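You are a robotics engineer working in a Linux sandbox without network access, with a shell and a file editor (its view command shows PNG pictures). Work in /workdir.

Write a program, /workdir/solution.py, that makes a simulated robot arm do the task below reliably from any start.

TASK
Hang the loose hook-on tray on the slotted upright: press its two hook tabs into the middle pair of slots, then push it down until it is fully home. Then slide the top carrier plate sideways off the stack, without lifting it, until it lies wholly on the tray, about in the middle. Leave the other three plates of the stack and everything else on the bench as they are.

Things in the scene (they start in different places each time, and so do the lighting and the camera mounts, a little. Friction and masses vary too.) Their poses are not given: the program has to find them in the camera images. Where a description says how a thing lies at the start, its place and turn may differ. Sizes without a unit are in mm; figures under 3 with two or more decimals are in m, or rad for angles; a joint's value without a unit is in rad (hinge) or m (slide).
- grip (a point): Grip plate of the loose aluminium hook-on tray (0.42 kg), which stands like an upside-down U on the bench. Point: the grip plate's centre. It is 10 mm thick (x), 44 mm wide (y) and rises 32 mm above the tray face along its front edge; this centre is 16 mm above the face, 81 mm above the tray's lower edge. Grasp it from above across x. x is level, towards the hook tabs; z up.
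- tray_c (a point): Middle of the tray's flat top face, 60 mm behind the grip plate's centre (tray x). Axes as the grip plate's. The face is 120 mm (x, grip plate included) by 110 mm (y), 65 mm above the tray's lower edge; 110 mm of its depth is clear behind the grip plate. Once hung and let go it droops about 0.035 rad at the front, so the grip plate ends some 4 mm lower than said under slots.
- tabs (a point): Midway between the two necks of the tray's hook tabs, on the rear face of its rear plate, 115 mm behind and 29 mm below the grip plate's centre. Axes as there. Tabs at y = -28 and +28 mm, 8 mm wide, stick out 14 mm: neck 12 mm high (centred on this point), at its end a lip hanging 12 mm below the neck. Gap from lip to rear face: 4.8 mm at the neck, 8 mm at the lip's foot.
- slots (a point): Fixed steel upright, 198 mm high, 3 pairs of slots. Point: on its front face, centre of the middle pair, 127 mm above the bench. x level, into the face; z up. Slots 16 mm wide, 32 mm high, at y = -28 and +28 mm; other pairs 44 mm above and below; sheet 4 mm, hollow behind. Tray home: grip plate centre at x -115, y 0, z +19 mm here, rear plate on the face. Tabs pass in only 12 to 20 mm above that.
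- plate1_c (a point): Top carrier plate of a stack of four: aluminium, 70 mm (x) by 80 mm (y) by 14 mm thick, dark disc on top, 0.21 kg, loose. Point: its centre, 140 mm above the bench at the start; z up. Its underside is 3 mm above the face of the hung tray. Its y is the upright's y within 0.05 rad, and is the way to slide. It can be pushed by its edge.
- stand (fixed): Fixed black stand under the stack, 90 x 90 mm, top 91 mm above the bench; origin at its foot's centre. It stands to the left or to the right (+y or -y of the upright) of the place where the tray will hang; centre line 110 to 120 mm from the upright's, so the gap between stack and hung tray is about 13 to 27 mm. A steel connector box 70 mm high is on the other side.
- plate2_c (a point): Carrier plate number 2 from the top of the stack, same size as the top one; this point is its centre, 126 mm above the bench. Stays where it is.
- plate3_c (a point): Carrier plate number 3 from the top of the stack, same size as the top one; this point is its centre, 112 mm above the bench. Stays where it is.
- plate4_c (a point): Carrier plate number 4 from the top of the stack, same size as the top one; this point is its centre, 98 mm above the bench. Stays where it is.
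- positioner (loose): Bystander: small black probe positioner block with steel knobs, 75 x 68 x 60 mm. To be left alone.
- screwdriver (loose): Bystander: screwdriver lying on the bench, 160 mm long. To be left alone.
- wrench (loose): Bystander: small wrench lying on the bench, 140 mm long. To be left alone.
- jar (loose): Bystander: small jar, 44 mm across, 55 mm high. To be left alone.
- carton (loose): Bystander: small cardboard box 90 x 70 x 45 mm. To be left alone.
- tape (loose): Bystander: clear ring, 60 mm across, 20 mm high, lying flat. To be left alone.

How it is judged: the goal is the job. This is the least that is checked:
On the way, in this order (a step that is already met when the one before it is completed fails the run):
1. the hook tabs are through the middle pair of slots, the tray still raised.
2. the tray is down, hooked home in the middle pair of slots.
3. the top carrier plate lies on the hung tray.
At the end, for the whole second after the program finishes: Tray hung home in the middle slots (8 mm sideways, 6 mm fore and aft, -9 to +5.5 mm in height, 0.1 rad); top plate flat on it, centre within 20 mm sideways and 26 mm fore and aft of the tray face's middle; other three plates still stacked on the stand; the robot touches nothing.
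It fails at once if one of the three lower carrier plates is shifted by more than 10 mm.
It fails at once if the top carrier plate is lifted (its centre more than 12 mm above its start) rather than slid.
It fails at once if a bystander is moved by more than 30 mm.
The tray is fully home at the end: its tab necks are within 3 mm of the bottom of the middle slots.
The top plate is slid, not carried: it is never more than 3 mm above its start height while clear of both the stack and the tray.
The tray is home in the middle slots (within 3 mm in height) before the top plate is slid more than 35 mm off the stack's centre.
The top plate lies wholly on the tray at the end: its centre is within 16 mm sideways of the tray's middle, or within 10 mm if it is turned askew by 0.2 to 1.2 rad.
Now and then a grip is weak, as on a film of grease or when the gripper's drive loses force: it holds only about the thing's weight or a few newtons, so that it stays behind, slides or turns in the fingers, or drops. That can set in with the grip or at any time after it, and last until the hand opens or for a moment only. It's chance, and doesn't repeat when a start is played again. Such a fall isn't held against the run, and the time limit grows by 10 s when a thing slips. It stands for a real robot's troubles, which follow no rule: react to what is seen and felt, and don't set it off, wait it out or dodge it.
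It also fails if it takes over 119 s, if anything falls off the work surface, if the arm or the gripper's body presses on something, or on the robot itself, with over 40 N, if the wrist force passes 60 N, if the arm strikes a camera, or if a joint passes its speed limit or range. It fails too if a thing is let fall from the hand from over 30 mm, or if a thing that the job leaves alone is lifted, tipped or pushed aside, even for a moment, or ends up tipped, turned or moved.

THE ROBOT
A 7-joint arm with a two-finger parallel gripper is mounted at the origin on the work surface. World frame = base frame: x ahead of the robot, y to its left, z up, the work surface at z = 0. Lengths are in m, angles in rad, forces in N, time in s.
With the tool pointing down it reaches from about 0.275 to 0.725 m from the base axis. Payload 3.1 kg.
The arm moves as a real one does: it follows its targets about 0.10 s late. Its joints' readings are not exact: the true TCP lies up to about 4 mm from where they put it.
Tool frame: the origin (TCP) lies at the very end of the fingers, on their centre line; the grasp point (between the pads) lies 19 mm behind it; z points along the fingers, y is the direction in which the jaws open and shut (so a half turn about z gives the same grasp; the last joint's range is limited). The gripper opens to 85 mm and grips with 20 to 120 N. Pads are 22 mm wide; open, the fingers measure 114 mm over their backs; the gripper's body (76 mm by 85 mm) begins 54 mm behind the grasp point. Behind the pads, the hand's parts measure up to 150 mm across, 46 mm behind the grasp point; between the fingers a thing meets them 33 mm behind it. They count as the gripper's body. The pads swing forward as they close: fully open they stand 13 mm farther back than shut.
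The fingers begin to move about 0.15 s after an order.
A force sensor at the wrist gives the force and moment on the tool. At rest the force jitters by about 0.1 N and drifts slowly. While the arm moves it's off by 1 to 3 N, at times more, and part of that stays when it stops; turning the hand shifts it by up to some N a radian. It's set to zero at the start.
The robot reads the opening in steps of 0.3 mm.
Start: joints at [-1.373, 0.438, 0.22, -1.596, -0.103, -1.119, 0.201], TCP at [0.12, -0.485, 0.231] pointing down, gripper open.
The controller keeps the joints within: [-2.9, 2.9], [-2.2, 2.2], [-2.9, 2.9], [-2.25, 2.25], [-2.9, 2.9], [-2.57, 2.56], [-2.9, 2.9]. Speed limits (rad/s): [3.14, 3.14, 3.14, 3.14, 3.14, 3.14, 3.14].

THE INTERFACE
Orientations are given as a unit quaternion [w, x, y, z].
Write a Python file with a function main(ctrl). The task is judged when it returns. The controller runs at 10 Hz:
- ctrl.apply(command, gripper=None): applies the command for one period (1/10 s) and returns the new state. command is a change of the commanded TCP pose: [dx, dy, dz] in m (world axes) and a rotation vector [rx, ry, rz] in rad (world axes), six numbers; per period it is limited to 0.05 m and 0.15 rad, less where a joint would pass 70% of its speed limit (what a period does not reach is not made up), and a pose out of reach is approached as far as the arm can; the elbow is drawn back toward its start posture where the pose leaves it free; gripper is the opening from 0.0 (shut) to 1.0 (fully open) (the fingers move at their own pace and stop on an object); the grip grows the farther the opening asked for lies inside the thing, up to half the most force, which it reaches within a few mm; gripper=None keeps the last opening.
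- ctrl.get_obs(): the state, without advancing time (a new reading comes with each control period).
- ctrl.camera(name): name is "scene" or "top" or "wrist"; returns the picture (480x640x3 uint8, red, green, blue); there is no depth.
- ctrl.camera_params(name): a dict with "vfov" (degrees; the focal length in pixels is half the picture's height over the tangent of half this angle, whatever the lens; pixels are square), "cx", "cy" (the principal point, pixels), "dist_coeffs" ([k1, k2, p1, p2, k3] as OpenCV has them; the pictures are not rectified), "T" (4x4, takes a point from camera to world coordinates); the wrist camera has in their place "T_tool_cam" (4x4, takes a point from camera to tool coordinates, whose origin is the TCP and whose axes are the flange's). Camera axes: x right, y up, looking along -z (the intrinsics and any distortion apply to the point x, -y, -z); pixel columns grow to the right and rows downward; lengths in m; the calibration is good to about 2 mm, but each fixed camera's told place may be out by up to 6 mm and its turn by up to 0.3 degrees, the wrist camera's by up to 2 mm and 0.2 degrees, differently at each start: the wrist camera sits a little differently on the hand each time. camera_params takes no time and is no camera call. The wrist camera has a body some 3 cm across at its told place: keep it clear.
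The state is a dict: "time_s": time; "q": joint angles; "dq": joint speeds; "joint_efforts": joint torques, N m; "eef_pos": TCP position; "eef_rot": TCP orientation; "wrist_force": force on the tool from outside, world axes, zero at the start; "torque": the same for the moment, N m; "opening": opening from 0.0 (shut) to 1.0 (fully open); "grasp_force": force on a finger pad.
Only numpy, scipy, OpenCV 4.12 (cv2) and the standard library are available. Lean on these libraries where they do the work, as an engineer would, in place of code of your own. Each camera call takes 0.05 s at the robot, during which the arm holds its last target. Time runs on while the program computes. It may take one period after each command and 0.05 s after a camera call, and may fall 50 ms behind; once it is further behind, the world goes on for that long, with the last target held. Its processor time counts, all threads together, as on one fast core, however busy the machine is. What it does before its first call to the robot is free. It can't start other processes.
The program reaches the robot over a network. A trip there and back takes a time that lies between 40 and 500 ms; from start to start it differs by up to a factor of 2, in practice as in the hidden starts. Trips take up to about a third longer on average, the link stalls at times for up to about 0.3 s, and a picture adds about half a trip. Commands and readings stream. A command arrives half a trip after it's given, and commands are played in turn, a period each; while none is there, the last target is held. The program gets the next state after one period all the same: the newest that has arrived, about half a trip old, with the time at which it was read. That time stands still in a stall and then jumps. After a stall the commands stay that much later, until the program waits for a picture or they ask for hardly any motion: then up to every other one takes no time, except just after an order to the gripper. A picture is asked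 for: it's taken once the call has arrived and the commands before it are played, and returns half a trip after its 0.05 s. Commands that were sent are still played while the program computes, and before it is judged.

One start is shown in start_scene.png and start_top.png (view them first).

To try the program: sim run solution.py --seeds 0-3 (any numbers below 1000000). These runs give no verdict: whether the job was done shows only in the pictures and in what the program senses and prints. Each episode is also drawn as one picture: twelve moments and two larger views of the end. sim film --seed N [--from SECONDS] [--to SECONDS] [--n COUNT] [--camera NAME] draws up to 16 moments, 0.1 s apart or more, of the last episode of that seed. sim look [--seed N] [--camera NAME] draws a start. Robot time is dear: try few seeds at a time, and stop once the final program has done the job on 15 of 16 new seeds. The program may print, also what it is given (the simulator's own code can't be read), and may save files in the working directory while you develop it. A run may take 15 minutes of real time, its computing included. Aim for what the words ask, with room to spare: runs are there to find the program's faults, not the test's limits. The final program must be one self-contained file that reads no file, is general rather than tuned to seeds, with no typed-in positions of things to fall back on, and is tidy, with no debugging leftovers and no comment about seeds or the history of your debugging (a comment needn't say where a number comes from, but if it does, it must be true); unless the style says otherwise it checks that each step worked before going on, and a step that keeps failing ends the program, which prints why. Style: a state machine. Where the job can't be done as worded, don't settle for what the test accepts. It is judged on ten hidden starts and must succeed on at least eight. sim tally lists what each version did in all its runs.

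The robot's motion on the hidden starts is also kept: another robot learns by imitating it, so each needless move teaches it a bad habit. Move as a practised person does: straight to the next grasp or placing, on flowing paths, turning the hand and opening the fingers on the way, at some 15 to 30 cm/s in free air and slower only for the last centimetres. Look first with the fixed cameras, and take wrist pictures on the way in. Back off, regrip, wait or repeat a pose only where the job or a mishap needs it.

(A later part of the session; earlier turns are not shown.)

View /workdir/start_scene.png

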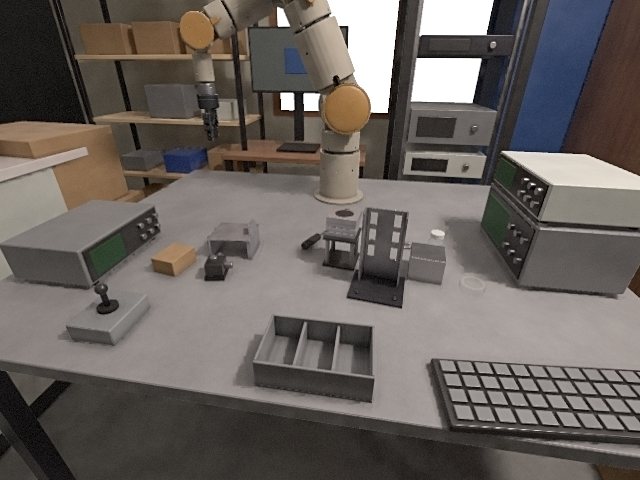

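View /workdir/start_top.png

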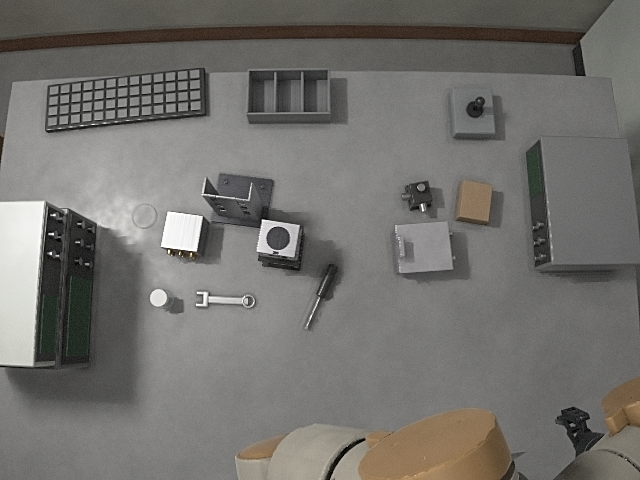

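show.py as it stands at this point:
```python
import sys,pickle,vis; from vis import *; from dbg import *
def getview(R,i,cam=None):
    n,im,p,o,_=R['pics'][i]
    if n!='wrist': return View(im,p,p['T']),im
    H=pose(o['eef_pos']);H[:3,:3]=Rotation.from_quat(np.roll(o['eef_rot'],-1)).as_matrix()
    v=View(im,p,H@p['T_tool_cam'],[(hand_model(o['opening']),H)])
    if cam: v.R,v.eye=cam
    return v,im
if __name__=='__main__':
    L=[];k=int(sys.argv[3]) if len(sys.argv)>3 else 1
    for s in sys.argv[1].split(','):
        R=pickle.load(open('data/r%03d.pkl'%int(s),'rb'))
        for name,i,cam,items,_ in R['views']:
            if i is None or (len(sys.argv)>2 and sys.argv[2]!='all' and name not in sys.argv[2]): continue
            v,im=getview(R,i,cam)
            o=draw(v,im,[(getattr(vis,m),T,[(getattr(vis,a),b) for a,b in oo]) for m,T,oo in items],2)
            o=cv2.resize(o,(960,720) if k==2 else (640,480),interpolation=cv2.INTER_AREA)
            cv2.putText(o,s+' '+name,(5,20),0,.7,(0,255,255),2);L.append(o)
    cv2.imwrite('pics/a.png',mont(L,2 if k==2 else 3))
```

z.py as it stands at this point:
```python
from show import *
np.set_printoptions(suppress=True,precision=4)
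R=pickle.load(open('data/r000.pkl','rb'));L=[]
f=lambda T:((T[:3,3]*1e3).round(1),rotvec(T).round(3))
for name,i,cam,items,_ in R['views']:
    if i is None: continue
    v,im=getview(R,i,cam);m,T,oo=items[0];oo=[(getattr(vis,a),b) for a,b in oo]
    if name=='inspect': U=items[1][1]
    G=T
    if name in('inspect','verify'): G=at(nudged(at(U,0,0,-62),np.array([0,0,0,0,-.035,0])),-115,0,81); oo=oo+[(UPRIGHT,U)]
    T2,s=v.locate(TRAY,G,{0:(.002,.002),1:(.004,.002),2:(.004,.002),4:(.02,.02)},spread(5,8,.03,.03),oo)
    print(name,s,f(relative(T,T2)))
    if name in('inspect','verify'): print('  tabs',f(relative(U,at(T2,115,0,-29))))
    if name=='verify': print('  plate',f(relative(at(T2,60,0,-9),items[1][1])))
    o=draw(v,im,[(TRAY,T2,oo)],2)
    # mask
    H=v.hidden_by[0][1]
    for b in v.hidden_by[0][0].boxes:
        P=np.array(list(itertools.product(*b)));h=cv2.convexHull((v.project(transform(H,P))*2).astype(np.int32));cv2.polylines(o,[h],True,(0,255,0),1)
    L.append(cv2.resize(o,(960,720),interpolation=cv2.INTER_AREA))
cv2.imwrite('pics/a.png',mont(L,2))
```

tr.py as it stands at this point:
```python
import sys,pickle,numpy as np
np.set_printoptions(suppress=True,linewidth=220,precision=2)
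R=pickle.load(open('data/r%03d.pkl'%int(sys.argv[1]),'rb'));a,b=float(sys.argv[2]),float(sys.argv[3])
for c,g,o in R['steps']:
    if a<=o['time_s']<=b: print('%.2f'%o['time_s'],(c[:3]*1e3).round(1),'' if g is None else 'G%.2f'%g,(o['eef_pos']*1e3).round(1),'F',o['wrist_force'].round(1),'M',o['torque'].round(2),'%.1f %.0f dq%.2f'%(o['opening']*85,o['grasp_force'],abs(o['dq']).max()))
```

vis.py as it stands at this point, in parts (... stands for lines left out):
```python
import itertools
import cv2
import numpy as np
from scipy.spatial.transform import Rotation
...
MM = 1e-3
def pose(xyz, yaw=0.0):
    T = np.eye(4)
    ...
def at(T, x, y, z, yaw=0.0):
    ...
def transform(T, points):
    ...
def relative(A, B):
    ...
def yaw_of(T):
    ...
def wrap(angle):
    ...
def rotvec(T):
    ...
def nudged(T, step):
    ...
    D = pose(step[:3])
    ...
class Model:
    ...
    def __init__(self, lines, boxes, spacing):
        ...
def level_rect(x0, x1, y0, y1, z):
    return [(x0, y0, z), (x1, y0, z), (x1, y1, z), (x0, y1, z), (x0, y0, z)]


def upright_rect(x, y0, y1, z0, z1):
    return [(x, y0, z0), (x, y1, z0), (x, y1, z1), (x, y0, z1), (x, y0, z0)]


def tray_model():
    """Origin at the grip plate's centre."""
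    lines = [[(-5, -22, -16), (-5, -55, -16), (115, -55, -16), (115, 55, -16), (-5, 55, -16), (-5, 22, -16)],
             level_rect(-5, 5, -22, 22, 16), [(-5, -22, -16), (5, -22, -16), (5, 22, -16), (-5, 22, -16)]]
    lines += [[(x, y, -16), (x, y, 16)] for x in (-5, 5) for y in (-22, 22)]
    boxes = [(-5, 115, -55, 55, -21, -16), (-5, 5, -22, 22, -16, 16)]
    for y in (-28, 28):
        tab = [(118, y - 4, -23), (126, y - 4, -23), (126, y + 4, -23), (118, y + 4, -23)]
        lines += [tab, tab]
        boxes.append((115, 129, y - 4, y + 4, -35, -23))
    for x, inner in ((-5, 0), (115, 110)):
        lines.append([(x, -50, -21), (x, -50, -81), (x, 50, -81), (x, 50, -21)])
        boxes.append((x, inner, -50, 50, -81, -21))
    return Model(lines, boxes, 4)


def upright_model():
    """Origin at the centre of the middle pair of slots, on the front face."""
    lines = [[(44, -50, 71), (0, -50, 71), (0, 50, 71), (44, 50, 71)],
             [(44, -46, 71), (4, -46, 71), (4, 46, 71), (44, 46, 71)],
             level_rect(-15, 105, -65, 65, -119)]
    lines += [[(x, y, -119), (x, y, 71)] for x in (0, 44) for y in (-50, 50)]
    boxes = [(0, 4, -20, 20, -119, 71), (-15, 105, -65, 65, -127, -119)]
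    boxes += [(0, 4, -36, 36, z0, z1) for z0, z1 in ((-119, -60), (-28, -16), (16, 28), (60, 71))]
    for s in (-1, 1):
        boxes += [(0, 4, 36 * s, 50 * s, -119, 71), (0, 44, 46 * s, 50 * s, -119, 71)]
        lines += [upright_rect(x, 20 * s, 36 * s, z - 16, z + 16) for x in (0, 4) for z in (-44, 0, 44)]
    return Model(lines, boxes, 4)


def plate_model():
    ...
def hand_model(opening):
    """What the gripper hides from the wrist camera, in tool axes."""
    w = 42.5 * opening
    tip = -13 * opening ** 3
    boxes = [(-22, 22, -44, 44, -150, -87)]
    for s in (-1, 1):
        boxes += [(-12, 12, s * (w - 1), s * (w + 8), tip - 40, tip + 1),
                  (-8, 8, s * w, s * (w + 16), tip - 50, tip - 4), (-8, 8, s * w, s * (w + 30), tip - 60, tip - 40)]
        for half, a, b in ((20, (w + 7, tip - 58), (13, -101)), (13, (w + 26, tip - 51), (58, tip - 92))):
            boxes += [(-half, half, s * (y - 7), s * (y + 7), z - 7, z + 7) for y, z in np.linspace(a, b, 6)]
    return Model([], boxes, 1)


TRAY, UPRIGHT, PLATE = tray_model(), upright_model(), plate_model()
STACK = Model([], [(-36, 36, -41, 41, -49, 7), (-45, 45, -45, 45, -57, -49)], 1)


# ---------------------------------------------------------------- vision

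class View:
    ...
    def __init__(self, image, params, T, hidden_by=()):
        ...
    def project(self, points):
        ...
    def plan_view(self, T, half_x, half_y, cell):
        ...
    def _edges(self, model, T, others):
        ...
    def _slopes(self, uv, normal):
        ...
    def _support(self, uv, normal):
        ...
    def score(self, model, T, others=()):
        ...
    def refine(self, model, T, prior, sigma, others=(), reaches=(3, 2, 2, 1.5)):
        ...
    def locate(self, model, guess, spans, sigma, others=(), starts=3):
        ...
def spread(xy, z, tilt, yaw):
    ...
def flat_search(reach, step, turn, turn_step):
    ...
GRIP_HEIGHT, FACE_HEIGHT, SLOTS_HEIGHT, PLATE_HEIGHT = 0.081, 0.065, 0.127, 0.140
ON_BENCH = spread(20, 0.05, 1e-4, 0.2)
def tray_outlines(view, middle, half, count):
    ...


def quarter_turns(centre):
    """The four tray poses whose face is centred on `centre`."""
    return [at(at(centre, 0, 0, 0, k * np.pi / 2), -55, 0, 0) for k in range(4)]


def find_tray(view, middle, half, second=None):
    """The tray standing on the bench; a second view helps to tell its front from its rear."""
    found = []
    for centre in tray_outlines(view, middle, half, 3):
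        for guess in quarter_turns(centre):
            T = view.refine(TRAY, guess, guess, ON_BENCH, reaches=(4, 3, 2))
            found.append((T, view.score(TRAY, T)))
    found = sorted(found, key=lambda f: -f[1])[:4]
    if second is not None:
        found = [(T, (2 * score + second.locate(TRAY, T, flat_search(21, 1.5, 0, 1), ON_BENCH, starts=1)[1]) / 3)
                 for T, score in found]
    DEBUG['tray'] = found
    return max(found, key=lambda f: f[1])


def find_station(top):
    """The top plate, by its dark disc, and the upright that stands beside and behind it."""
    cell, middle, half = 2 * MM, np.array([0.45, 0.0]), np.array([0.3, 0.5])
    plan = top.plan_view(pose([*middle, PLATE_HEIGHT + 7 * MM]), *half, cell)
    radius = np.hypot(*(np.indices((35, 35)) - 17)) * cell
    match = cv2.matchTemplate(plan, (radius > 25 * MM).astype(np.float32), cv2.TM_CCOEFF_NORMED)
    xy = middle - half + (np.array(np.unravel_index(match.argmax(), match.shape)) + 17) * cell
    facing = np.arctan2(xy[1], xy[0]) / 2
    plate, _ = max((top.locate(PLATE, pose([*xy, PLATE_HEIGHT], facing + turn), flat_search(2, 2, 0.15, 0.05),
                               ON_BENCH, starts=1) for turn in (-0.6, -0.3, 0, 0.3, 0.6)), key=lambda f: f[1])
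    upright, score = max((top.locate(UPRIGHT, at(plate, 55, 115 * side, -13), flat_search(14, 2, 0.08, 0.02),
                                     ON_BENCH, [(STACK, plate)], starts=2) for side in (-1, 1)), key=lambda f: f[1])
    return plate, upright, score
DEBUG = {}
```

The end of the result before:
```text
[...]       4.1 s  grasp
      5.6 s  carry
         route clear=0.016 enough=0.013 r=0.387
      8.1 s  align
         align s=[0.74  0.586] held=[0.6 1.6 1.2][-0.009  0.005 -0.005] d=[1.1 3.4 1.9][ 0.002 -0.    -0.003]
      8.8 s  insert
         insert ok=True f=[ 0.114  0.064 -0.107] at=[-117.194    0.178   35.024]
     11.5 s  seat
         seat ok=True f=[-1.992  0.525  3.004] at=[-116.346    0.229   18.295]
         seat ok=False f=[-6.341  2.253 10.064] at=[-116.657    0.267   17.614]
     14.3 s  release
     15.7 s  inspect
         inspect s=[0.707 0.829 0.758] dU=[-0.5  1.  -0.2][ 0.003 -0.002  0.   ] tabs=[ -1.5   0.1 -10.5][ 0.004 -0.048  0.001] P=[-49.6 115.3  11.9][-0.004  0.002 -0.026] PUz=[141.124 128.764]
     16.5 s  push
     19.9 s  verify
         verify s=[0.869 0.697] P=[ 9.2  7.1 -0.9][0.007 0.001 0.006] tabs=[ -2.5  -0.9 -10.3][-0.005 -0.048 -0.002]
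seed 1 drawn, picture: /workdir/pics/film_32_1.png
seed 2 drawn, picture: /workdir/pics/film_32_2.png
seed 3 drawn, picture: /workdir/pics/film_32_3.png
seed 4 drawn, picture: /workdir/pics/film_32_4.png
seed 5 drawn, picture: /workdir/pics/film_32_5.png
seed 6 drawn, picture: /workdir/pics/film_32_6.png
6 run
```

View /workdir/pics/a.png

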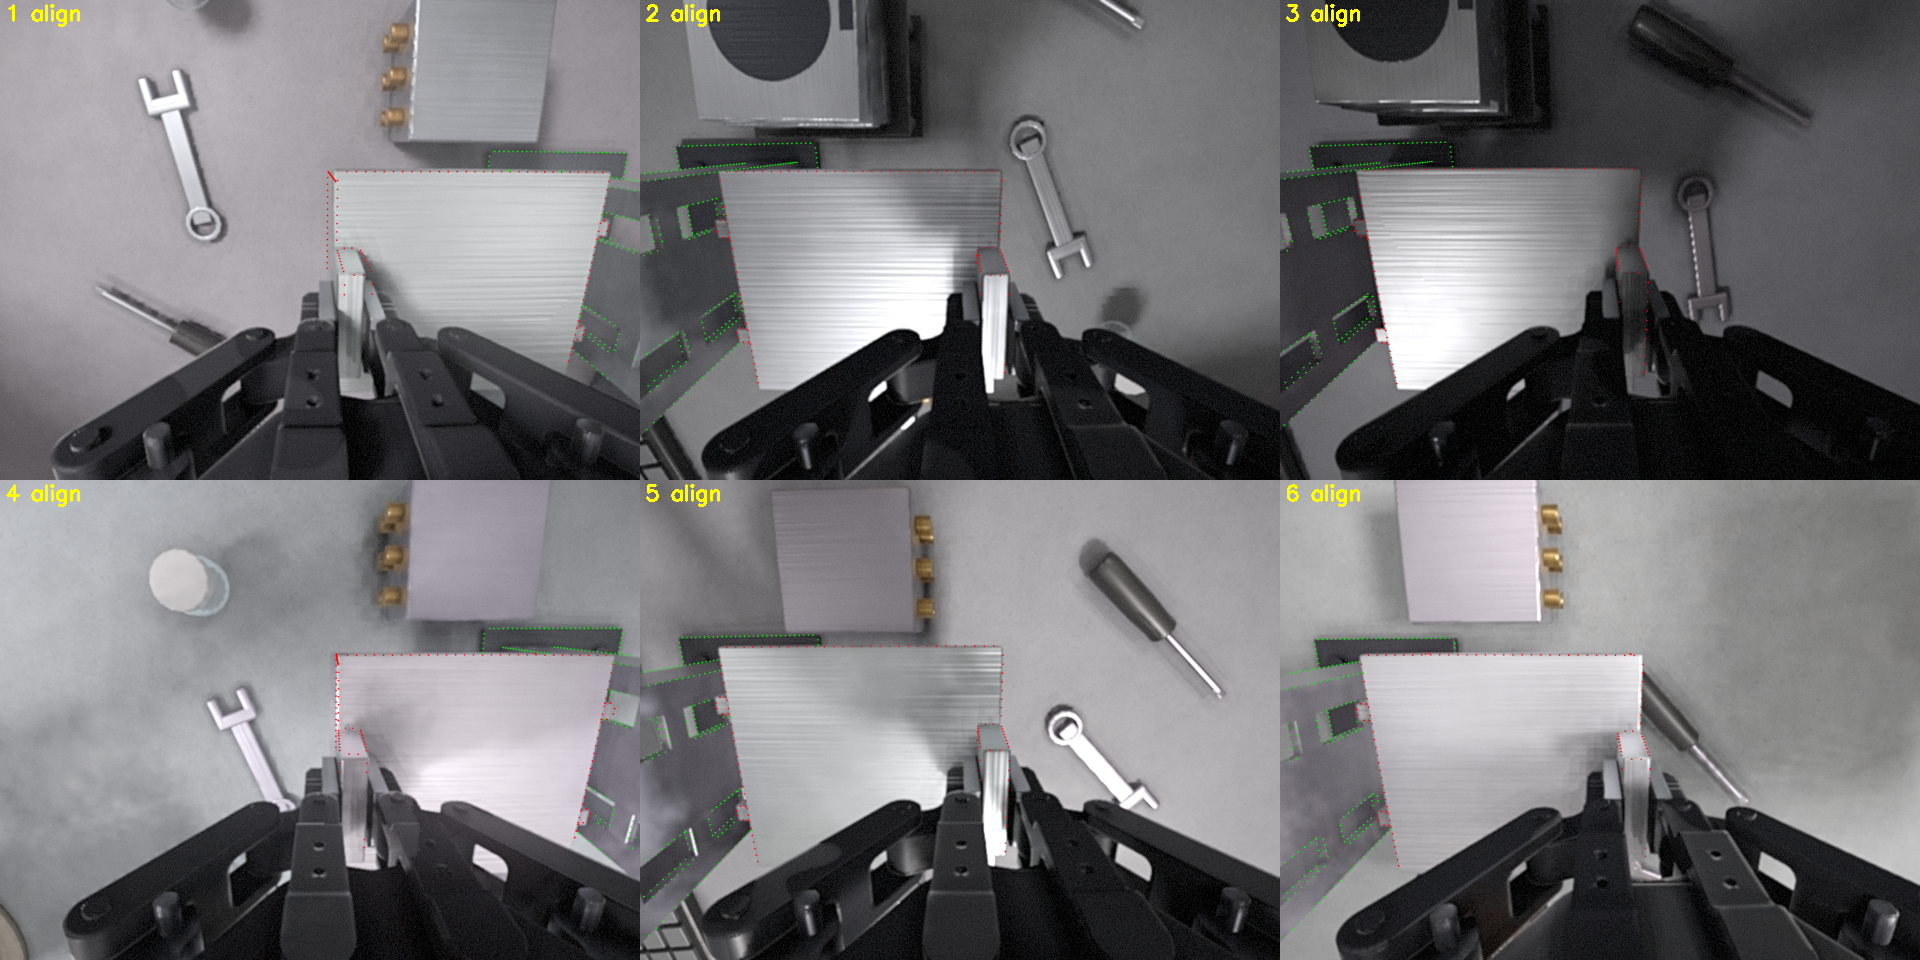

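```bash
cd /workdir; cat > z.py <<'E'
from show import *
L=[]
for s in (1,4,5,2):
  R=pickle.load(open('data/r%03d.pkl'%s,'rb'))
  for name,i,cam,items,_ in R['views']:
    if name!='align': continue
    v,im=getview(R,i,cam);m,T,oo=items[0]
    o=draw(v,im,[(TRAY,T,[]),(UPRIGHT,items[1][1],[(TRAY,T)])],3)
    L.append(o[450:1230,900:1920] if s in(1,4) else o[450:1230,100:1120])
cv2.imwrite('pics/a.png',mont(L,2))
E
python3 z.py
```

View /workdir/pics/a.png

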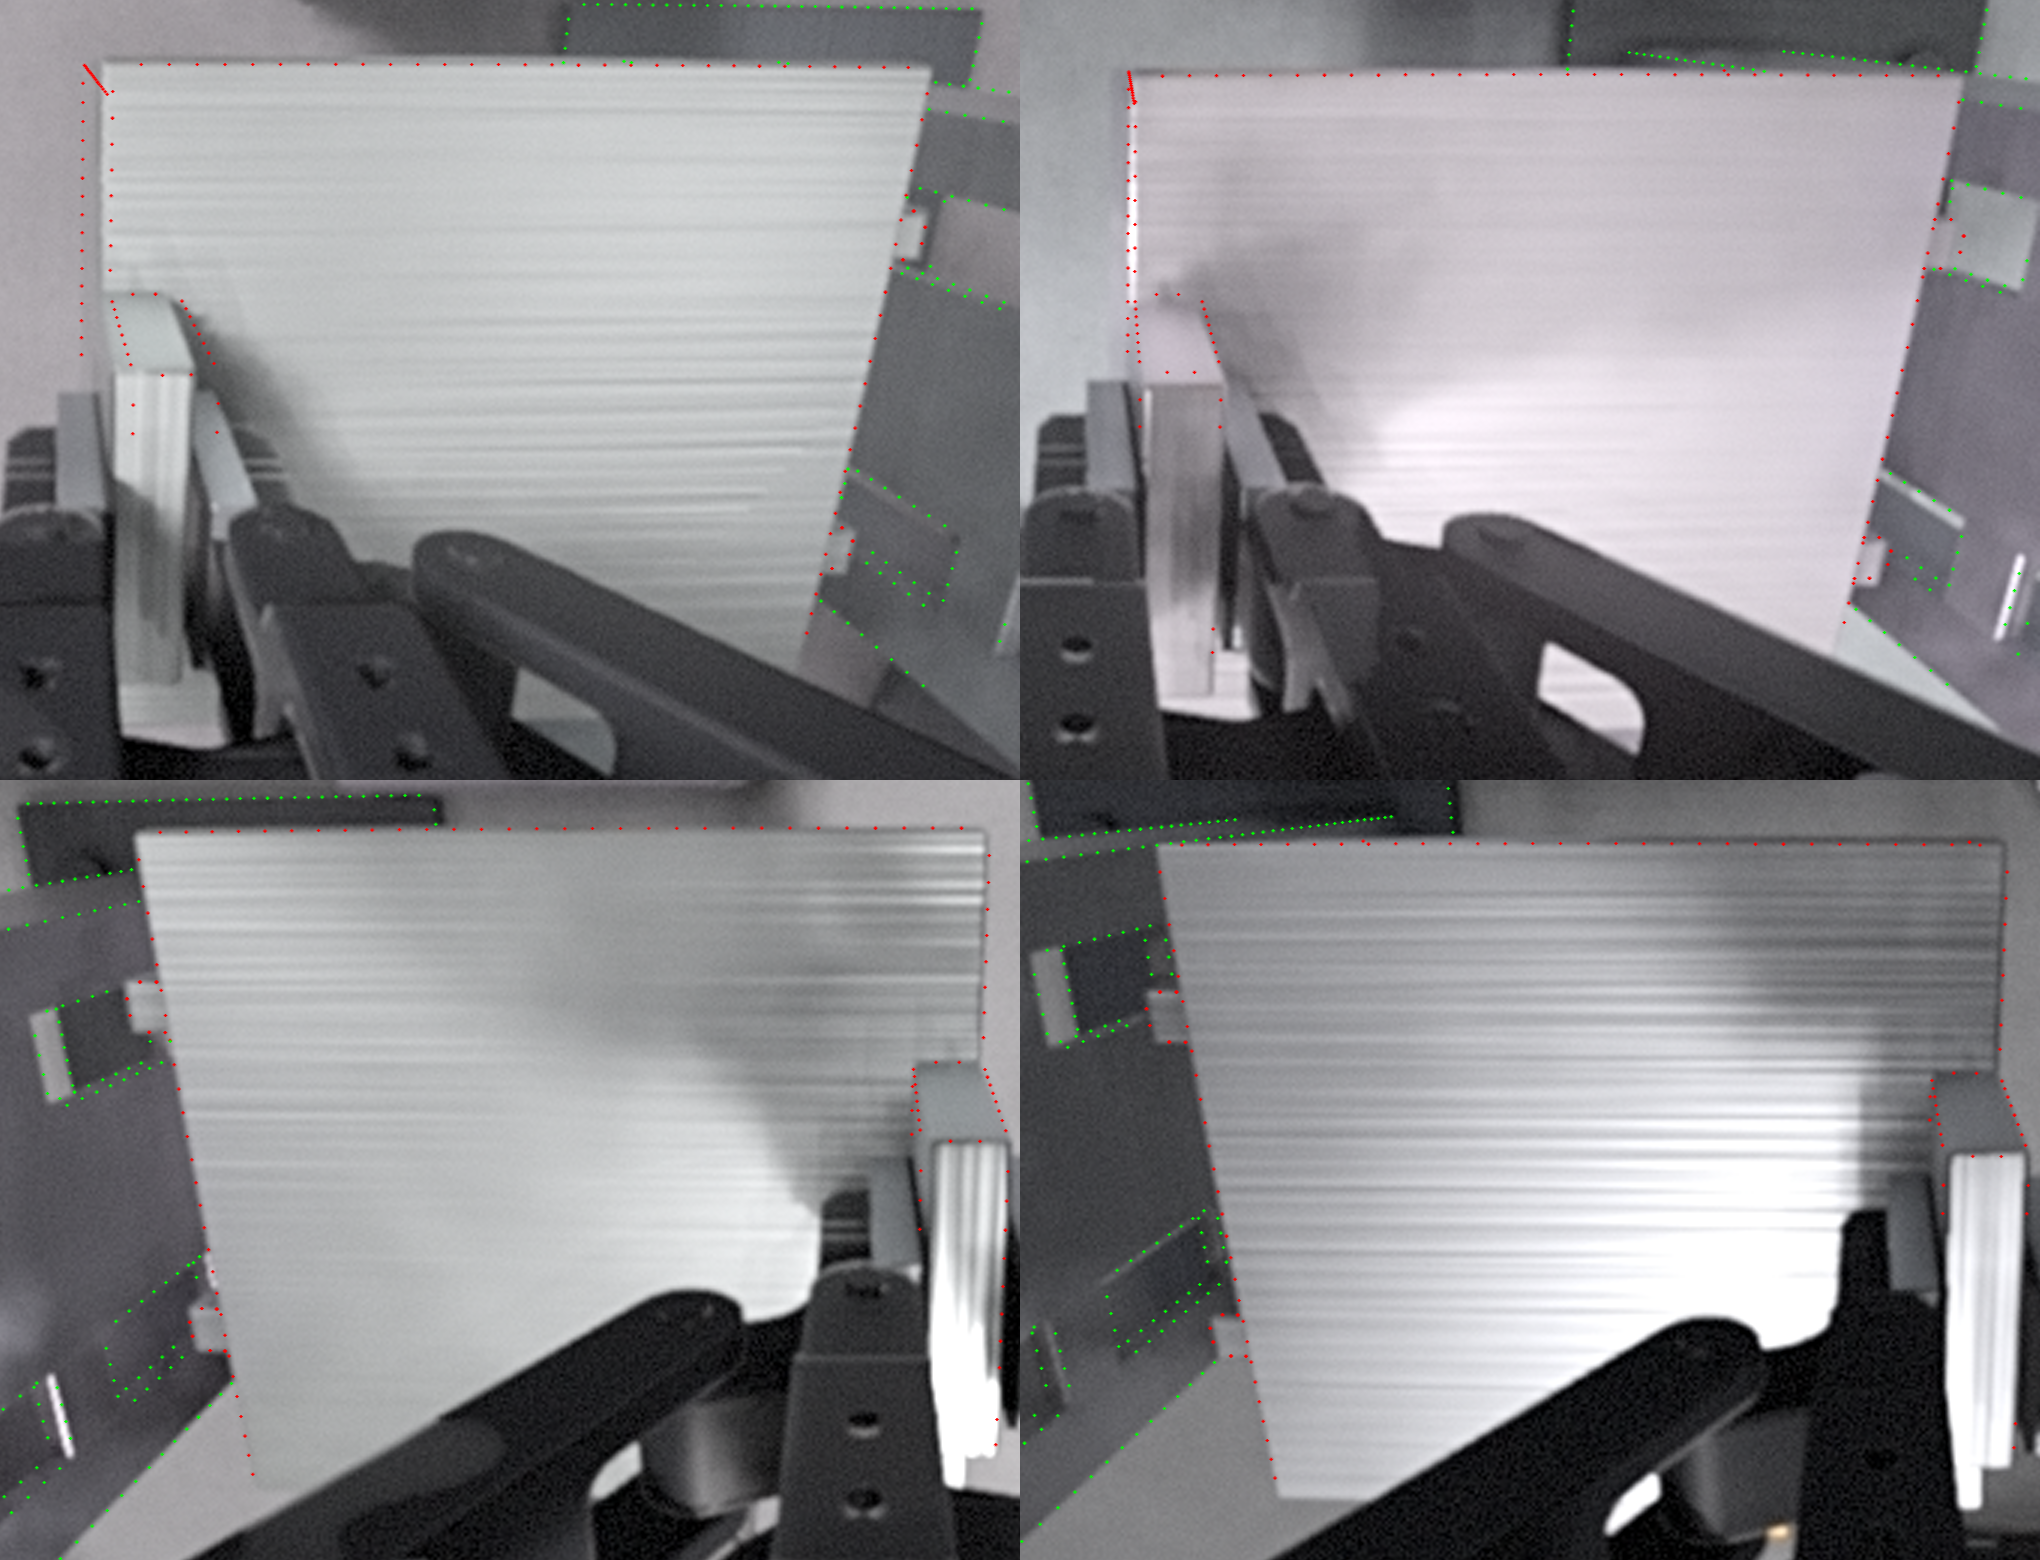

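```bash
cd /workdir; python3 - <<'E'
s=open('vis.py').read()
a=s.index('def tray_model');b=s.index('def upright_model')
s=s[:a]+'''def tray_model(with_legs):
    """Origin at the grip plate's centre. The legs show in the fixed cameras only."""
    grip = [level_rect(-5, 5, -22, 22, 16), [(-5, -22, -16), (5, -22, -16), (5, 22, -16), (-5, 22, -16)]]
    grip += [[(x, y, -16), (x, y, 16)] for x in (-5, 5) for y in (-22, 22)]
    lines = [[(-5, -22, -16), (-5, -55, -16), (115, -55, -16), (115, 55, -16), (-5, 55, -16), (-5, 22, -16)], *grip]
    boxes = [(-5, 115, -55, 55, -21, -16), (-5, 5, -22, 22, -16, 16)]
    for y in (-28, 28):
        lines += 2 * [[(118, y - 4, -23), (126, y - 4, -23), (126, y + 4, -23), (118, y + 4, -23)]]
        boxes.append((115, 126, y - 4, y + 4, -35, -23))
    for x, inner in ((-5, 0), (115, 110)):
        boxes.append((x, inner, -50, 50, -81, -21))
        if with_legs:
            lines.append([(x, -50, -21), (x, -50, -81), (x, 50, -81), (x, 50, -21)])
    if not with_legs:
        lines += 3 * [[(-5, y, 16), (5, y, 16)] for y in (-22, 22)]
    return Model(lines, boxes, 4 if with_legs else 3)


'''+s[b:]
s=s.replace("TRAY, UPRIGHT, PLATE = tray_model(), upright_model(), plate_model()","TRAY, WHOLE_TRAY, UPRIGHT, PLATE = tray_model(False), tray_model(True), upright_model(), plate_model()")
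a=s.index('def find_tray');b=s.index('def find_station')
s=s[:a]+s[a:b].replace('(TRAY','(WHOLE_TRAY')+s[b:]
a=s.index('        boxes += [(-12, 12');b=s.index('    return Model([], boxes, 1)')
s=s[:a]+'''        boxes += [(-12, 12, s * w, s * (w + 8), tip - 40, tip + 1), (-8, 8, s * (w + 4), s * (w + 16), tip - 50, tip - 4),
                  (-8, 8, s * (w + 4), s * (w + 30), tip - 58, tip - 42)]
        for half, a, b in ((20, (w + 9, tip - 58), (14, -101)), (11, (w + 25, tip - 52), (56, tip - 92))):
            boxes += [(-half, half, s * (y - 6), s * (y + 6), z - 6, z + 6) for y, z in np.linspace(a, b, 7)]
'''+s[b:]
open('vis.py','w').write(s)
E
cat > z.py <<'E'
from show import *
np.set_printoptions(suppress=True,precision=3)
f=lambda T:'%s %s'%((T[:3,3]*1e3).round(1),rotvec(T).round(3))
L=[]
for s in range(7):
  R=pickle.load(open('data/r%03d.pkl'%s,'rb'))
  for name,i,cam,items,k in R['views']:
    if name!='align': continue
    v,im=getview(R,i,cam);m,T,oo=items[0];G=T@np.linalg.inv(k['held']);U=items[1][1]
    A,sa=v.locate(TRAY,G,{0:(.002,.001),1:(.002,.001),2:(.002,.002)},np.array([1.5e-3,2e-3,1.5e-3,.008,.006,.008]))
    B,sb=v.locate(TRAY,G,{1:(.006,.002),2:(.008,.002),3:(.06,.03),4:(.08,.02)},np.array([2e-3,5e-3,8e-3,.08,.1,.02]),starts=4)
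    print(s,'%.2f %.2f'%(sa,sb),f(relative(G,A)),'|',f(relative(G,B)),'| tabs',(relative(at(G,115,0,-29),at(A,115,0,-29))[:3,3]*1e3).round(1),(relative(at(G,115,0,-29),at(B,115,0,-29))[:3,3]*1e3).round(1))
    if s in(1,4,5,2):
      o=draw(v,im,[(TRAY,A,[])],3);L.append(o[450:1230,900:1920] if s in(1,4) else o[450:1230,200:1220])
cv2.imwrite('pics/a.png',mont(L,2))
E
python3 z.py
```

View /workdir/pics/a.png

```text
0 0.66 0.67 [ 0.8 -1.4  1.6] [-0.002  0.007  0.005] | [ 0.8 -1.5  2. ] [-0.001  0.01   0.007] | tabs [ 0.6 -0.8  0.8] [ 0.5 -0.8  0.8]
1 0.73 0.66 [-2.  -0.2 -0. ] [0.008 0.007 0.005] | [-1.4  0.1 -0.4] [0.001 0.008 0.002] | tabs [-2.2  0.6 -0.8] [-1.6  0.3 -1.4]
2 0.76 0.76 [1.  0.1 0.7] [-0.011  0.003 -0.004] | [1.1 0.1 0.9] [-0.012  0.006 -0.003] | tabs [ 0.9 -0.6  0.3] [ 0.9 -0.6  0.3]
3 0.69 0.69 [ 1.4 -1.2  1.5] [-0.006  0.002  0.   ] | [ 1.4 -1.3  1.7] [-0.006  0.004  0.001] | tabs [ 1.3 -1.4  1.2] [ 1.2 -1.3  1.2]
4 0.73 0.72 [-1.2 -1.1  1.3] [0.005 0.003 0.005] | [-1.2 -1.   1.5] [0.006 0.004 0.005] | tabs [-1.2 -0.3  1. ] [-1.3 -0.3  1. ]
5 0.70 0.70 [ 0.8 -1.4  1.8] [-0.008  0.009 -0.006] | [ 0.9 -2.3  2. ] [0.001 0.011 0.001] | tabs [ 0.6 -2.3  0.8] [ 0.6 -2.2  0.7]
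6 0.69 0.71 [0.6 0.9 0.8] [-0.004  0.001 -0.002] | [0.7 1.5 2.7] [-0.008  0.016 -0.003] | tabs [0.6 0.6 0.6] [0.3 0.8 0.9]
```

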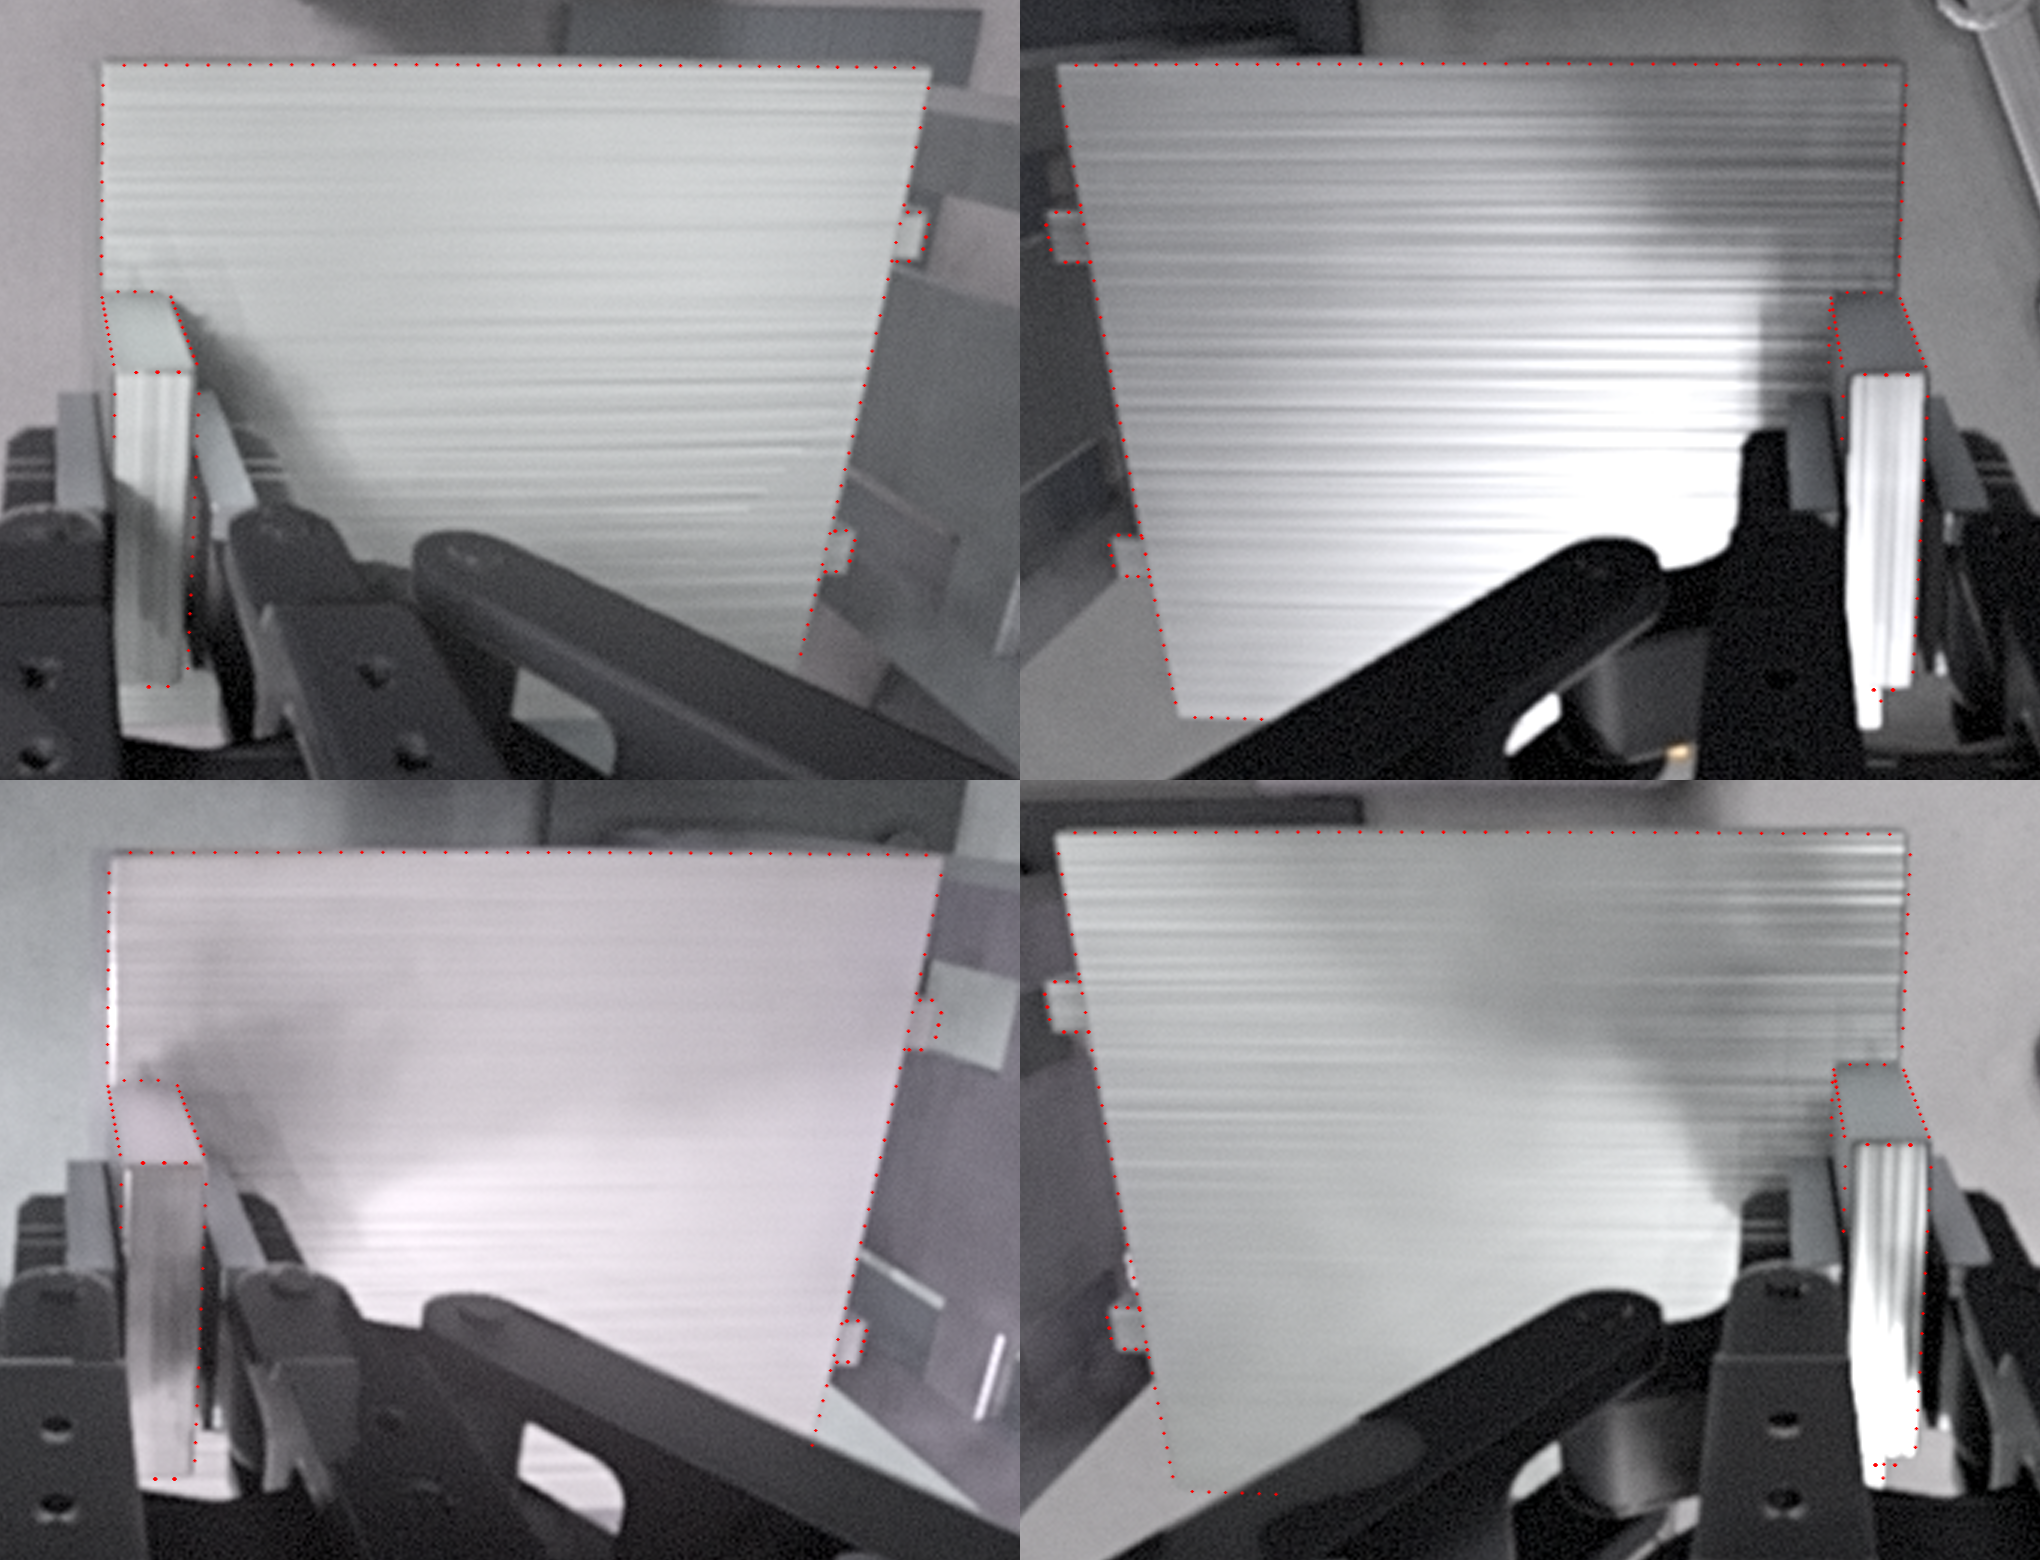

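```bash
cd /workdir; cat > z.py <<'E'
import pickle,numpy as np
from vis import *
np.set_printoptions(suppress=True,precision=1,linewidth=220)
for s in range(1,7):
  R=pickle.load(open('data/r%03d.pkl'%s,'rb'))
  v=[x for x in R['views'] if x[0]=='inspect'][0];U=v[3][1][1];P=v[3][2][1];n=R['pics'][v[1]][4]
  p=np.array([o['eef_pos'] for c,g,o in R['steps'][n:]]);q=transform(np.linalg.inv(U),p)*1e3;z=(p[:,2]-P[2,3])*1e3
  F=np.array([o['wrist_force'] for c,g,o in R['steps'][n:]])@U[:3,:3]
  k=z<8;print(s,'\n y',q[k,1],'\n z',z[k],'\n x',q[k,0],'\n Fy',F[k,1],'\n Fz',F[k,2])
E
python3 z.py; python3 tr.py 3 1 9.3 | cut -c1-60
```

```text
1 
 y [-182.4 -181.4 -178.2 -174.2 -168.5 -163.4 -156.1 -149.4 -142.4 -135.1 -129.8 -120.6 -114.8 -106.5  -99.5  -93.1  -86.1  -79.7  -71.6  -65.8  -58.7  -54.   -52.5] 
 z [ 6.6  1.2 -2.1 -3.  -4.5 -5.6 -5.1 -4.3 -3.4 -3.  -2.9 -2.7 -2.5 -2.6 -2.6 -2.5 -2.4 -2.3 -2.2 -2.2 -2.1 -0.8  2.3] 
 x [-56.1 -56.  -57.  -56.8 -57.1 -57.6 -57.5 -57.3 -57.  -56.9 -56.9 -56.9 -56.8 -56.9 -56.9 -56.9 -56.9 -56.9 -56.9 -56.9 -57.  -56.6 -56.7] 
 Fy [ 0.7  0.1  0.8  1.   0.7 -1.3  0.4  0.9  0.   0.5  0.5  0.2  0.6  0.5  1.1  0.3  0.3  1.1  0.6  0.3  1.1  1.4  1.4] 
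 Fz [ 0.2 -0.6 -0.1  0.1  0.   5.6 -0.3 -0.4 -0.   0.1 -0.4  0.7  0.4 -0.3  0.2  0.1 -0.2 -0.5 -0.2  0.1 -0.3 -0.4 -0.5]
2 
 y [-173.5 -173.1 -171.7 -171.7 -162.9 -156.5 -153.5 -151.9 -144.4 -135.1 -128.9 -121.4 -113.9 -108.  -100.5  -94.7  -86.6  -80.8  -72.   -65.6  -58.7  -55.2  -54.8] 
 z [ 7.7  0.8 -2.  -2.  -3.3 -3.6 -3.3 -3.  -2.9 -2.9 -2.8 -2.7 -2.7 -2.8 -2.7 -2.7 -2.6 -2.6 -2.6 -2.5 -2.3 -1.1 -0.8] 
 x [-56.8 -57.4 -57.4 -57.4 -58.  -58.  -57.  -56.4 -56.5 -56.7 -56.8 -56.8 -56.8 -56.9 -56.9 -56.8 -56.8 -56.9 -56.8 -56.9 -57.1 -57.5 -58.9] 
 Fy [ 0.2 -0.6 -0.1 -0.1 -0.7 -0.4  0.1 -1.6 -0.6 -0.9 -0.9 -0.5 -1.2 -0.5 -0.3 -0.3 -0.2 -0.2 -0.1 -0.  -0.2 -0.4 -0. ] 
 Fz [ 0.  -0.8 -0.6 -0.6  0.3 -0.1 -0.4 -0.8 -0.9 -0.5  0.2  0.1  0.  -0.2 -0.1 -0.3 -0.4  0.2 -0.1 -0.8 -0.2 -0.2 -0.2]
3 
 y [-179.3 -178.7 -175.1 -170.5 -164.3 -160.3 -154.8 -145.8 -138.2 -129.9 -122.8 -115.7 -109.2 -102.1  -95.7  -89.2  -83.9  -74.1  -67.1  -61.4  -55.4  -54.5  -56. ] 
 z [ 3.9 -1.4 -2.7 -3.  -3.7 -4.1 -4.5 -5.1 -5.  -4.  -3.3 -3.2 -3.2 -3.2 -3.2 -3.2 -3.1 -1.6 -0.7 -0.1 -0.3 -0.   5.8] 
 x [-55.2 -57.1 -56.9 -56.5 -57.  -57.3 -57.6 -57.9 -58.  -57.3 -57.  -56.9 -56.9 -57.  -57.1 -57.3 -57.4 -56.5 -56.1 -55.9 -56.9 -58.2 -60.5] 
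 Fy [ 0.4 -0.6 -0.4  0.  -1.2 -1.  -0.9 -0.9 -1.1 -0.6 -0.1 -0.9 -0.  -0.2 -0.6  0.  -0.4 -0.5 -0.3 -0.7  0.3  0.3 -0.4] 
 Fz [-0.2 -0.9 -0.9  0.3 -0.1  0.   0.5  0.4 -0.7  0.6 -0.2 -0.8 -0.5 -0.2 -0.3 -0.  -0.9  0.  -0.7 -0.3 -1.2 -0.5 -1.2]
4 
 y [-176.6 -176.6 -173.5 -168.2 -163.5 -157.9 -148.9 -142.  -135.1 -128.1 -122.8 -115.9 -107.  -101.1  -92.5  -85.5  -79.1  -72.2  -65.7  -58.9  -53.7  -52.6  -54.5] 
 z [ 6.2  0.2 -2.1 -3.2 -3.7 -3.4 -3.1 -3.1 -3.  -3.  -2.9 -2.8 -2.8 -2.9 -2.8 -2.8 -2.8 -2.7 -2.7 -2.6 -1.8 -0.8  4.6] 
 x [-56.5 -56.4 -56.5 -57.3 -58.1 -56.7 -56.2 -56.4 -56.5 -56.5 -56.5 -56.5 -56.5 -56.6 -56.6 -56.6 -56.6 -56.6 -56.6 -56.7 -57.1 -58.4 -60. ] 
 Fy [ 0.9 -0.7  0.2  0.5 -0.4 -1.3 -0.2 -0.1 -0.5  0.1 -0.1 -0.5 -0.4 -0.1 -0.1  0.   0.3  0.1  0.3  0.1  0.7  1.   0.4] 
 Fz [-0.2 -0.3 -0.1 -0.2  0.9 -0.1 -0.2  0.1  0.2 -0.4  0.4  0.4  0.3 -0.5 -0.4 -0.2 -0.1 -0.2  0.1 -0.  -0.3  0.2 -0.9]
5 
 y [177.  175.5 170.9 164.6 159.9 153.7 146.6 138.2 131.9 127.3 119.2 112.1 108.2  98.1  91.2  86.6  77.9  69.8  64.5  57.3  52.9  53.4] 
 z [ 5.  -0.4 -4.3 -6.5 -4.8 -3.5 -3.1 -2.9 -2.9 -2.9 -2.8 -2.8 -2.9 -3.  -2.9 -2.9 -2.9 -2.9 -2.9 -2.7 -0.9  2.8] 
 x [-59.  -59.9 -60.2 -60.  -58.8 -58.4 -58.2 -58.1 -58.  -57.9 -57.8 -57.9 -57.9 -57.7 -57.6 -57.6 -57.5 -57.4 -57.3 -57.4 -57.7 -57.7] 
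 Fy [-0.3  0.9  0.2 -0.3  0.9  0.1  0.2  0.2  0.2  0.6  1.   0.6  0.2  0.2  0.7  0.5  0.1  0.8  0.6  0.4 -0.  -0.1] 
 Fz [ 0.1  0.  -0.  -0.9 -0.7 -0.4 -0.2 -0.2  0.5  0.7  1.1  0.7 -0.2  0.3  0.4 -0.2  0.1 -0.3 -0.1 -0.1 -0.4 -0.6]
6 
 y [179.8 177.5 174.9 169.2 161.1 155.3 148.4 141.3 134.9 126.9 120.6 113.  106.5 101.3  92.   85.   78.6  71.7  64.7  58.1  55.6  55.6] 
 z [ 6.   0.8 -1.5 -3.4 -5.3 -4.6 -3.5 -2.9 -2.8 -2.7 -2.7 -2.7 -2.8 -2.8 -2.8 -2.8 -2.9 -2.9 -2.9 -2.5 -0.8  4.3] 
 x [-56.5 -57.7 -58.5 -58.  -57.7 -57.5 -57.1 -56.9 -56.9 -56.9 -56.9 -57.  -57.1 -57.1 -57.  -57.  -57.  -57.  -57.  -57.3 -57.1 -57.9] 
 Fy [ 0.3 -0.5  0.5  0.  -0.1 -0.2  0.3  0.9  0.4  0.1  1.   0.6  1.1 -0.4  0.1  0.3  0.2  0.4  1.  -0.  -0.4  0.2] 
 Fz [ 0.2 -0.5 -0.1  0.1 -0.3 -0.5 -0.3 -0.1 -0.3  0.2  0.6  0.3  0.1  0.3 -0.5 -0.3  0.6  0.4  0.8 -0.1 -0.5 -0.5]
1.88 [ 3.1  3.2 -1.3] G0.47 [ 119.5 -482.4  229.4] F [-0.2 -
2.00 [ 9.4  9.6 -3.9]  [ 119.5 -482.4  229.4] F [-0.3 -0.2 -
2.10 [15.7 16.  -6.5]  [ 119.5 -482.4  229.4] F [-0.4 -0.3 -
2.20 [18.8 19.2 -7.8]  [ 119.5 -482.4  229.4] F [-0.2  0.1 -
2.31 [18.8 19.2 -7.8]  [ 119.5 -482.4  229.4] F [-0.2 -0.1 -
2.39 [18.8 19.2 -7.8]  [ 119.5 -482.4  229.4] F [-0.3 -0.1 -
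2.49 [18.8 19.2 -7.8]  [ 120.4 -481.9  229.7] F [-1.7 -1.2 -
2.61 [18.8 19.2 -7.8]  [ 129.8 -473.   225.8] F [-0.7 -1.2 -
2.71 [18.8 19.2 -7.8]  [ 144.1 -457.6  219.8] F [-0.5 -0.8 -
2.79 [18.8 19.2 -7.8]  [ 159.8 -441.9  213.7] F [ 0.6 -0.3 -
2.91 [18.8 19.2 -7.8]  [ 180.8 -420.9  205.5] F [-0.7  0.6 -
3.00 [18.8 19.2 -7.8]  [ 197.2 -404.4  198.8] F [-1.3 -0.5 -
3.11 [18.8 19.2 -7.8]  [ 217.7 -383.5  190.4] F [-1.9  0.7 -
3.21 [17.1 17.5 -7.1]  [ 236.6 -364.4  182.6] F [-0.8 -0.8 -
3.30 [12.3 12.6 -5.1]  [ 253.8 -347.   175.5] F [ 0.3 -0.4 -
3.39 [ 6.   6.2 -2.5]  [ 271.3 -330.   169.5] F [-1.  -1.2 -
3.49 [ 1.5  1.5 -0.6]  [ 290.8 -311.8  163.7] F [-0.4 -0.6  
3.59 [0. 0. 0.]  [ 309.7 -292.8  156.1] F [-0.5 -0.   0.3] M
4.58 [0. 0. 0.]  [ 373.  -227.5  126. ] F [-0.4 -0.2  0. ] M
4.68 [ 0.1  0.7 -2.4]  [ 373.1 -227.3  126. ] F [-0.3  0.1 -
4.77 [ 0.4  2.2 -7.2]  [ 373.2 -227.2  125.9] F [-0.5  0.  -
4.87 [  0.6   3.  -11.3]  [ 373.2 -227.1  125.9] F [-0.6  0.
4.96 [  0.5   2.3 -12.3]  [ 373.2 -227.1  125.9] F [-0.5 -0.
5.07 [  0.2   0.9 -10.7]  [ 373.3 -227.   125.9] F [-0.3 -0.
5.17 [ 0.   0.1 -8. ]  [ 373.4 -226.9  125.8] F [-0.3  0.1 -
5.27 [ 0.   0.  -4.6]  [ 373.7 -226.9  124.4] F [-0.1 -0.2 -
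5.37 [ 0.   0.  -1.5] G0.00 [ 375.5 -225.5  119.2] F [ 0.1 -
5.47 [0. 0. 0.]  [ 377.9 -222.1  108.3] F [-0.1  0.3 -0.5] M
5.56 [0. 0. 0.]  [ 376.8 -219.4   97.4] F [ 0.3 -0.2 -0.7] M
5.68 [0. 0. 0.]  [ 376.5 -217.4   83. ] F [-0.4  0.1 -0.1] M
5.75 [0. 0. 0.]  [ 376.  -217.3   77. ] F [ 0.   0.3 -0.1] M
5.86 [0. 0. 0.]  [ 375.2 -217.5   70.5] F [-0.5 -0.2 -0.7] M
5.98 [0. 0. 0.]  [ 374.5 -218.    67.8] F [-0.3  0.2 -0.2] M
6.08 [0. 0. 0.]  [ 373.4 -218.    67.6] F [-0.3 -0.1 -0.5] M
6.18 [0. 0. 0.]  [ 372.9 -217.6   67.7] F [-4.   2.6  9.3] M
6.28 [0.  0.  3.3]  [ 373.9 -217.7   67.7] F [-1.2  0.2 -1.8
6.38 [ 0.  0. 10.]  [ 374.4 -217.8   67.7] F [-0.6  0.1 -0.8
6.47 [ 0.   0.  16.7]  [ 374.7 -217.9   67.7] F [-1.1 -0.2 -
6.58 [ 0.  0. 20.]  [ 375.  -218.    67.8] F [-0.8  0.2 -1.1
6.68 [-0.2  2.9 17.7]  [ 375.3 -218.    67.8] F [-1.   0.4 -
6.78 [-0.7 10.  12. ]  [ 375.5 -218.    67.8] F [-0.9  0.2 -
6.86 [-1.3 18.3  5.3]  [ 375.5 -217.8   68.3] F [ 0.4 -0.2 -
6.97 [-1.5 23.7  1. ]  [ 371.9 -216.5   73.5] F [-0.9  0.4 -
7.06 [-1.3 25.   0. ]  [ 372.2 -217.    85.8] F [-0.1 -0.3 -
7.16 [-1. 25.  0.]  [ 373.6 -216.4  104.7] F [-0.2  0.1 -5.1
7.28 [-0.5 25.   0. ]  [ 374.5 -215.1  129. ] F [ 0.7  0.2 -
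7.32 [ 0. 25.  0.]  [ 374.2 -214.7  134.5] F [-0.6 -2.  -3.1
7.45 [ 0.7 25.   0. ]  [ 376.4 -200.6  149.8] F [ 0.6 -1.3 -
7.53 [ 1.5 24.9  0. ]  [ 376.2 -184.7  154. ] F [ 2.1 -1.9 -
7.68 [ 2.6 24.8  0. ]  [ 371.  -146.8  154.4] F [-1.1  1.  -
7.78 [ 3.8 24.7  0. ]  [ 370.3 -131.   154.4] F [-1.1 -5.2 -
7.88 [ 5.4 24.3  0. ]  [ 370.  -107.4  154.5] F [ 0.2 -1.1 -
7.98 [ 7.5 23.7  0. ]  [369.3 -81.8 154.5] F [-1.1 -0.2 -3.6
8.06 [10.  22.3  0. ]  [369.4 -63.  154.6] F [-0.1 -0.5 -4.4
8.17 [12.3 19.4  0. ]  [370.3 -35.8 154.6] F [-0.7 -0.5 -4.5
8.27 [13.5 15.   0. ]  [371.2 -10.8 154.8] F [-1.   0.5 -3.4
8.36 [13.2 10.3  0. ]  [372.8  11.7 155.5] F [-0.9 -0.4 -4. 
8.46 [11.9  6.3  0. ]  [378.5  36.8 156.2] F [-0.1  0.1 -3.8
8.58 [10.7  3.7  0. ]  [385.2  67.4 156.1] F [-0.2 -0.2 -3.8
8.66 [10.   2.1  0. ]  [390.7  85.2 155.9] F [-1.1  1.  -4.2
8.76 [9.9 0.9 0. ]  [400.2 107.  155.9] F [-0.9  0.7 -4.6] M
8.88 [9.8 0.1 0. ]  [414.4 128.5 155.8] F [-1.  -0.1 -4.3] M
8.97 [ 8.1 -0.4  0. ]  [426.7 142.1 155.6] F [ 0.9  0.4 -5.1
9.06 [ 4.8 -0.4  0. ]  [438.6 151.4 155.4] F [ 0.3  1.2 -4.6
9.16 [ 1.5 -0.1  0. ]  [449.7 159.3 155.2] F [ 0.2  0.3 -4.2
9.27 [0. 0. 0.]  [460.7 164.8 155.1] F [-0.6  0.4 -4.5] M [
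```

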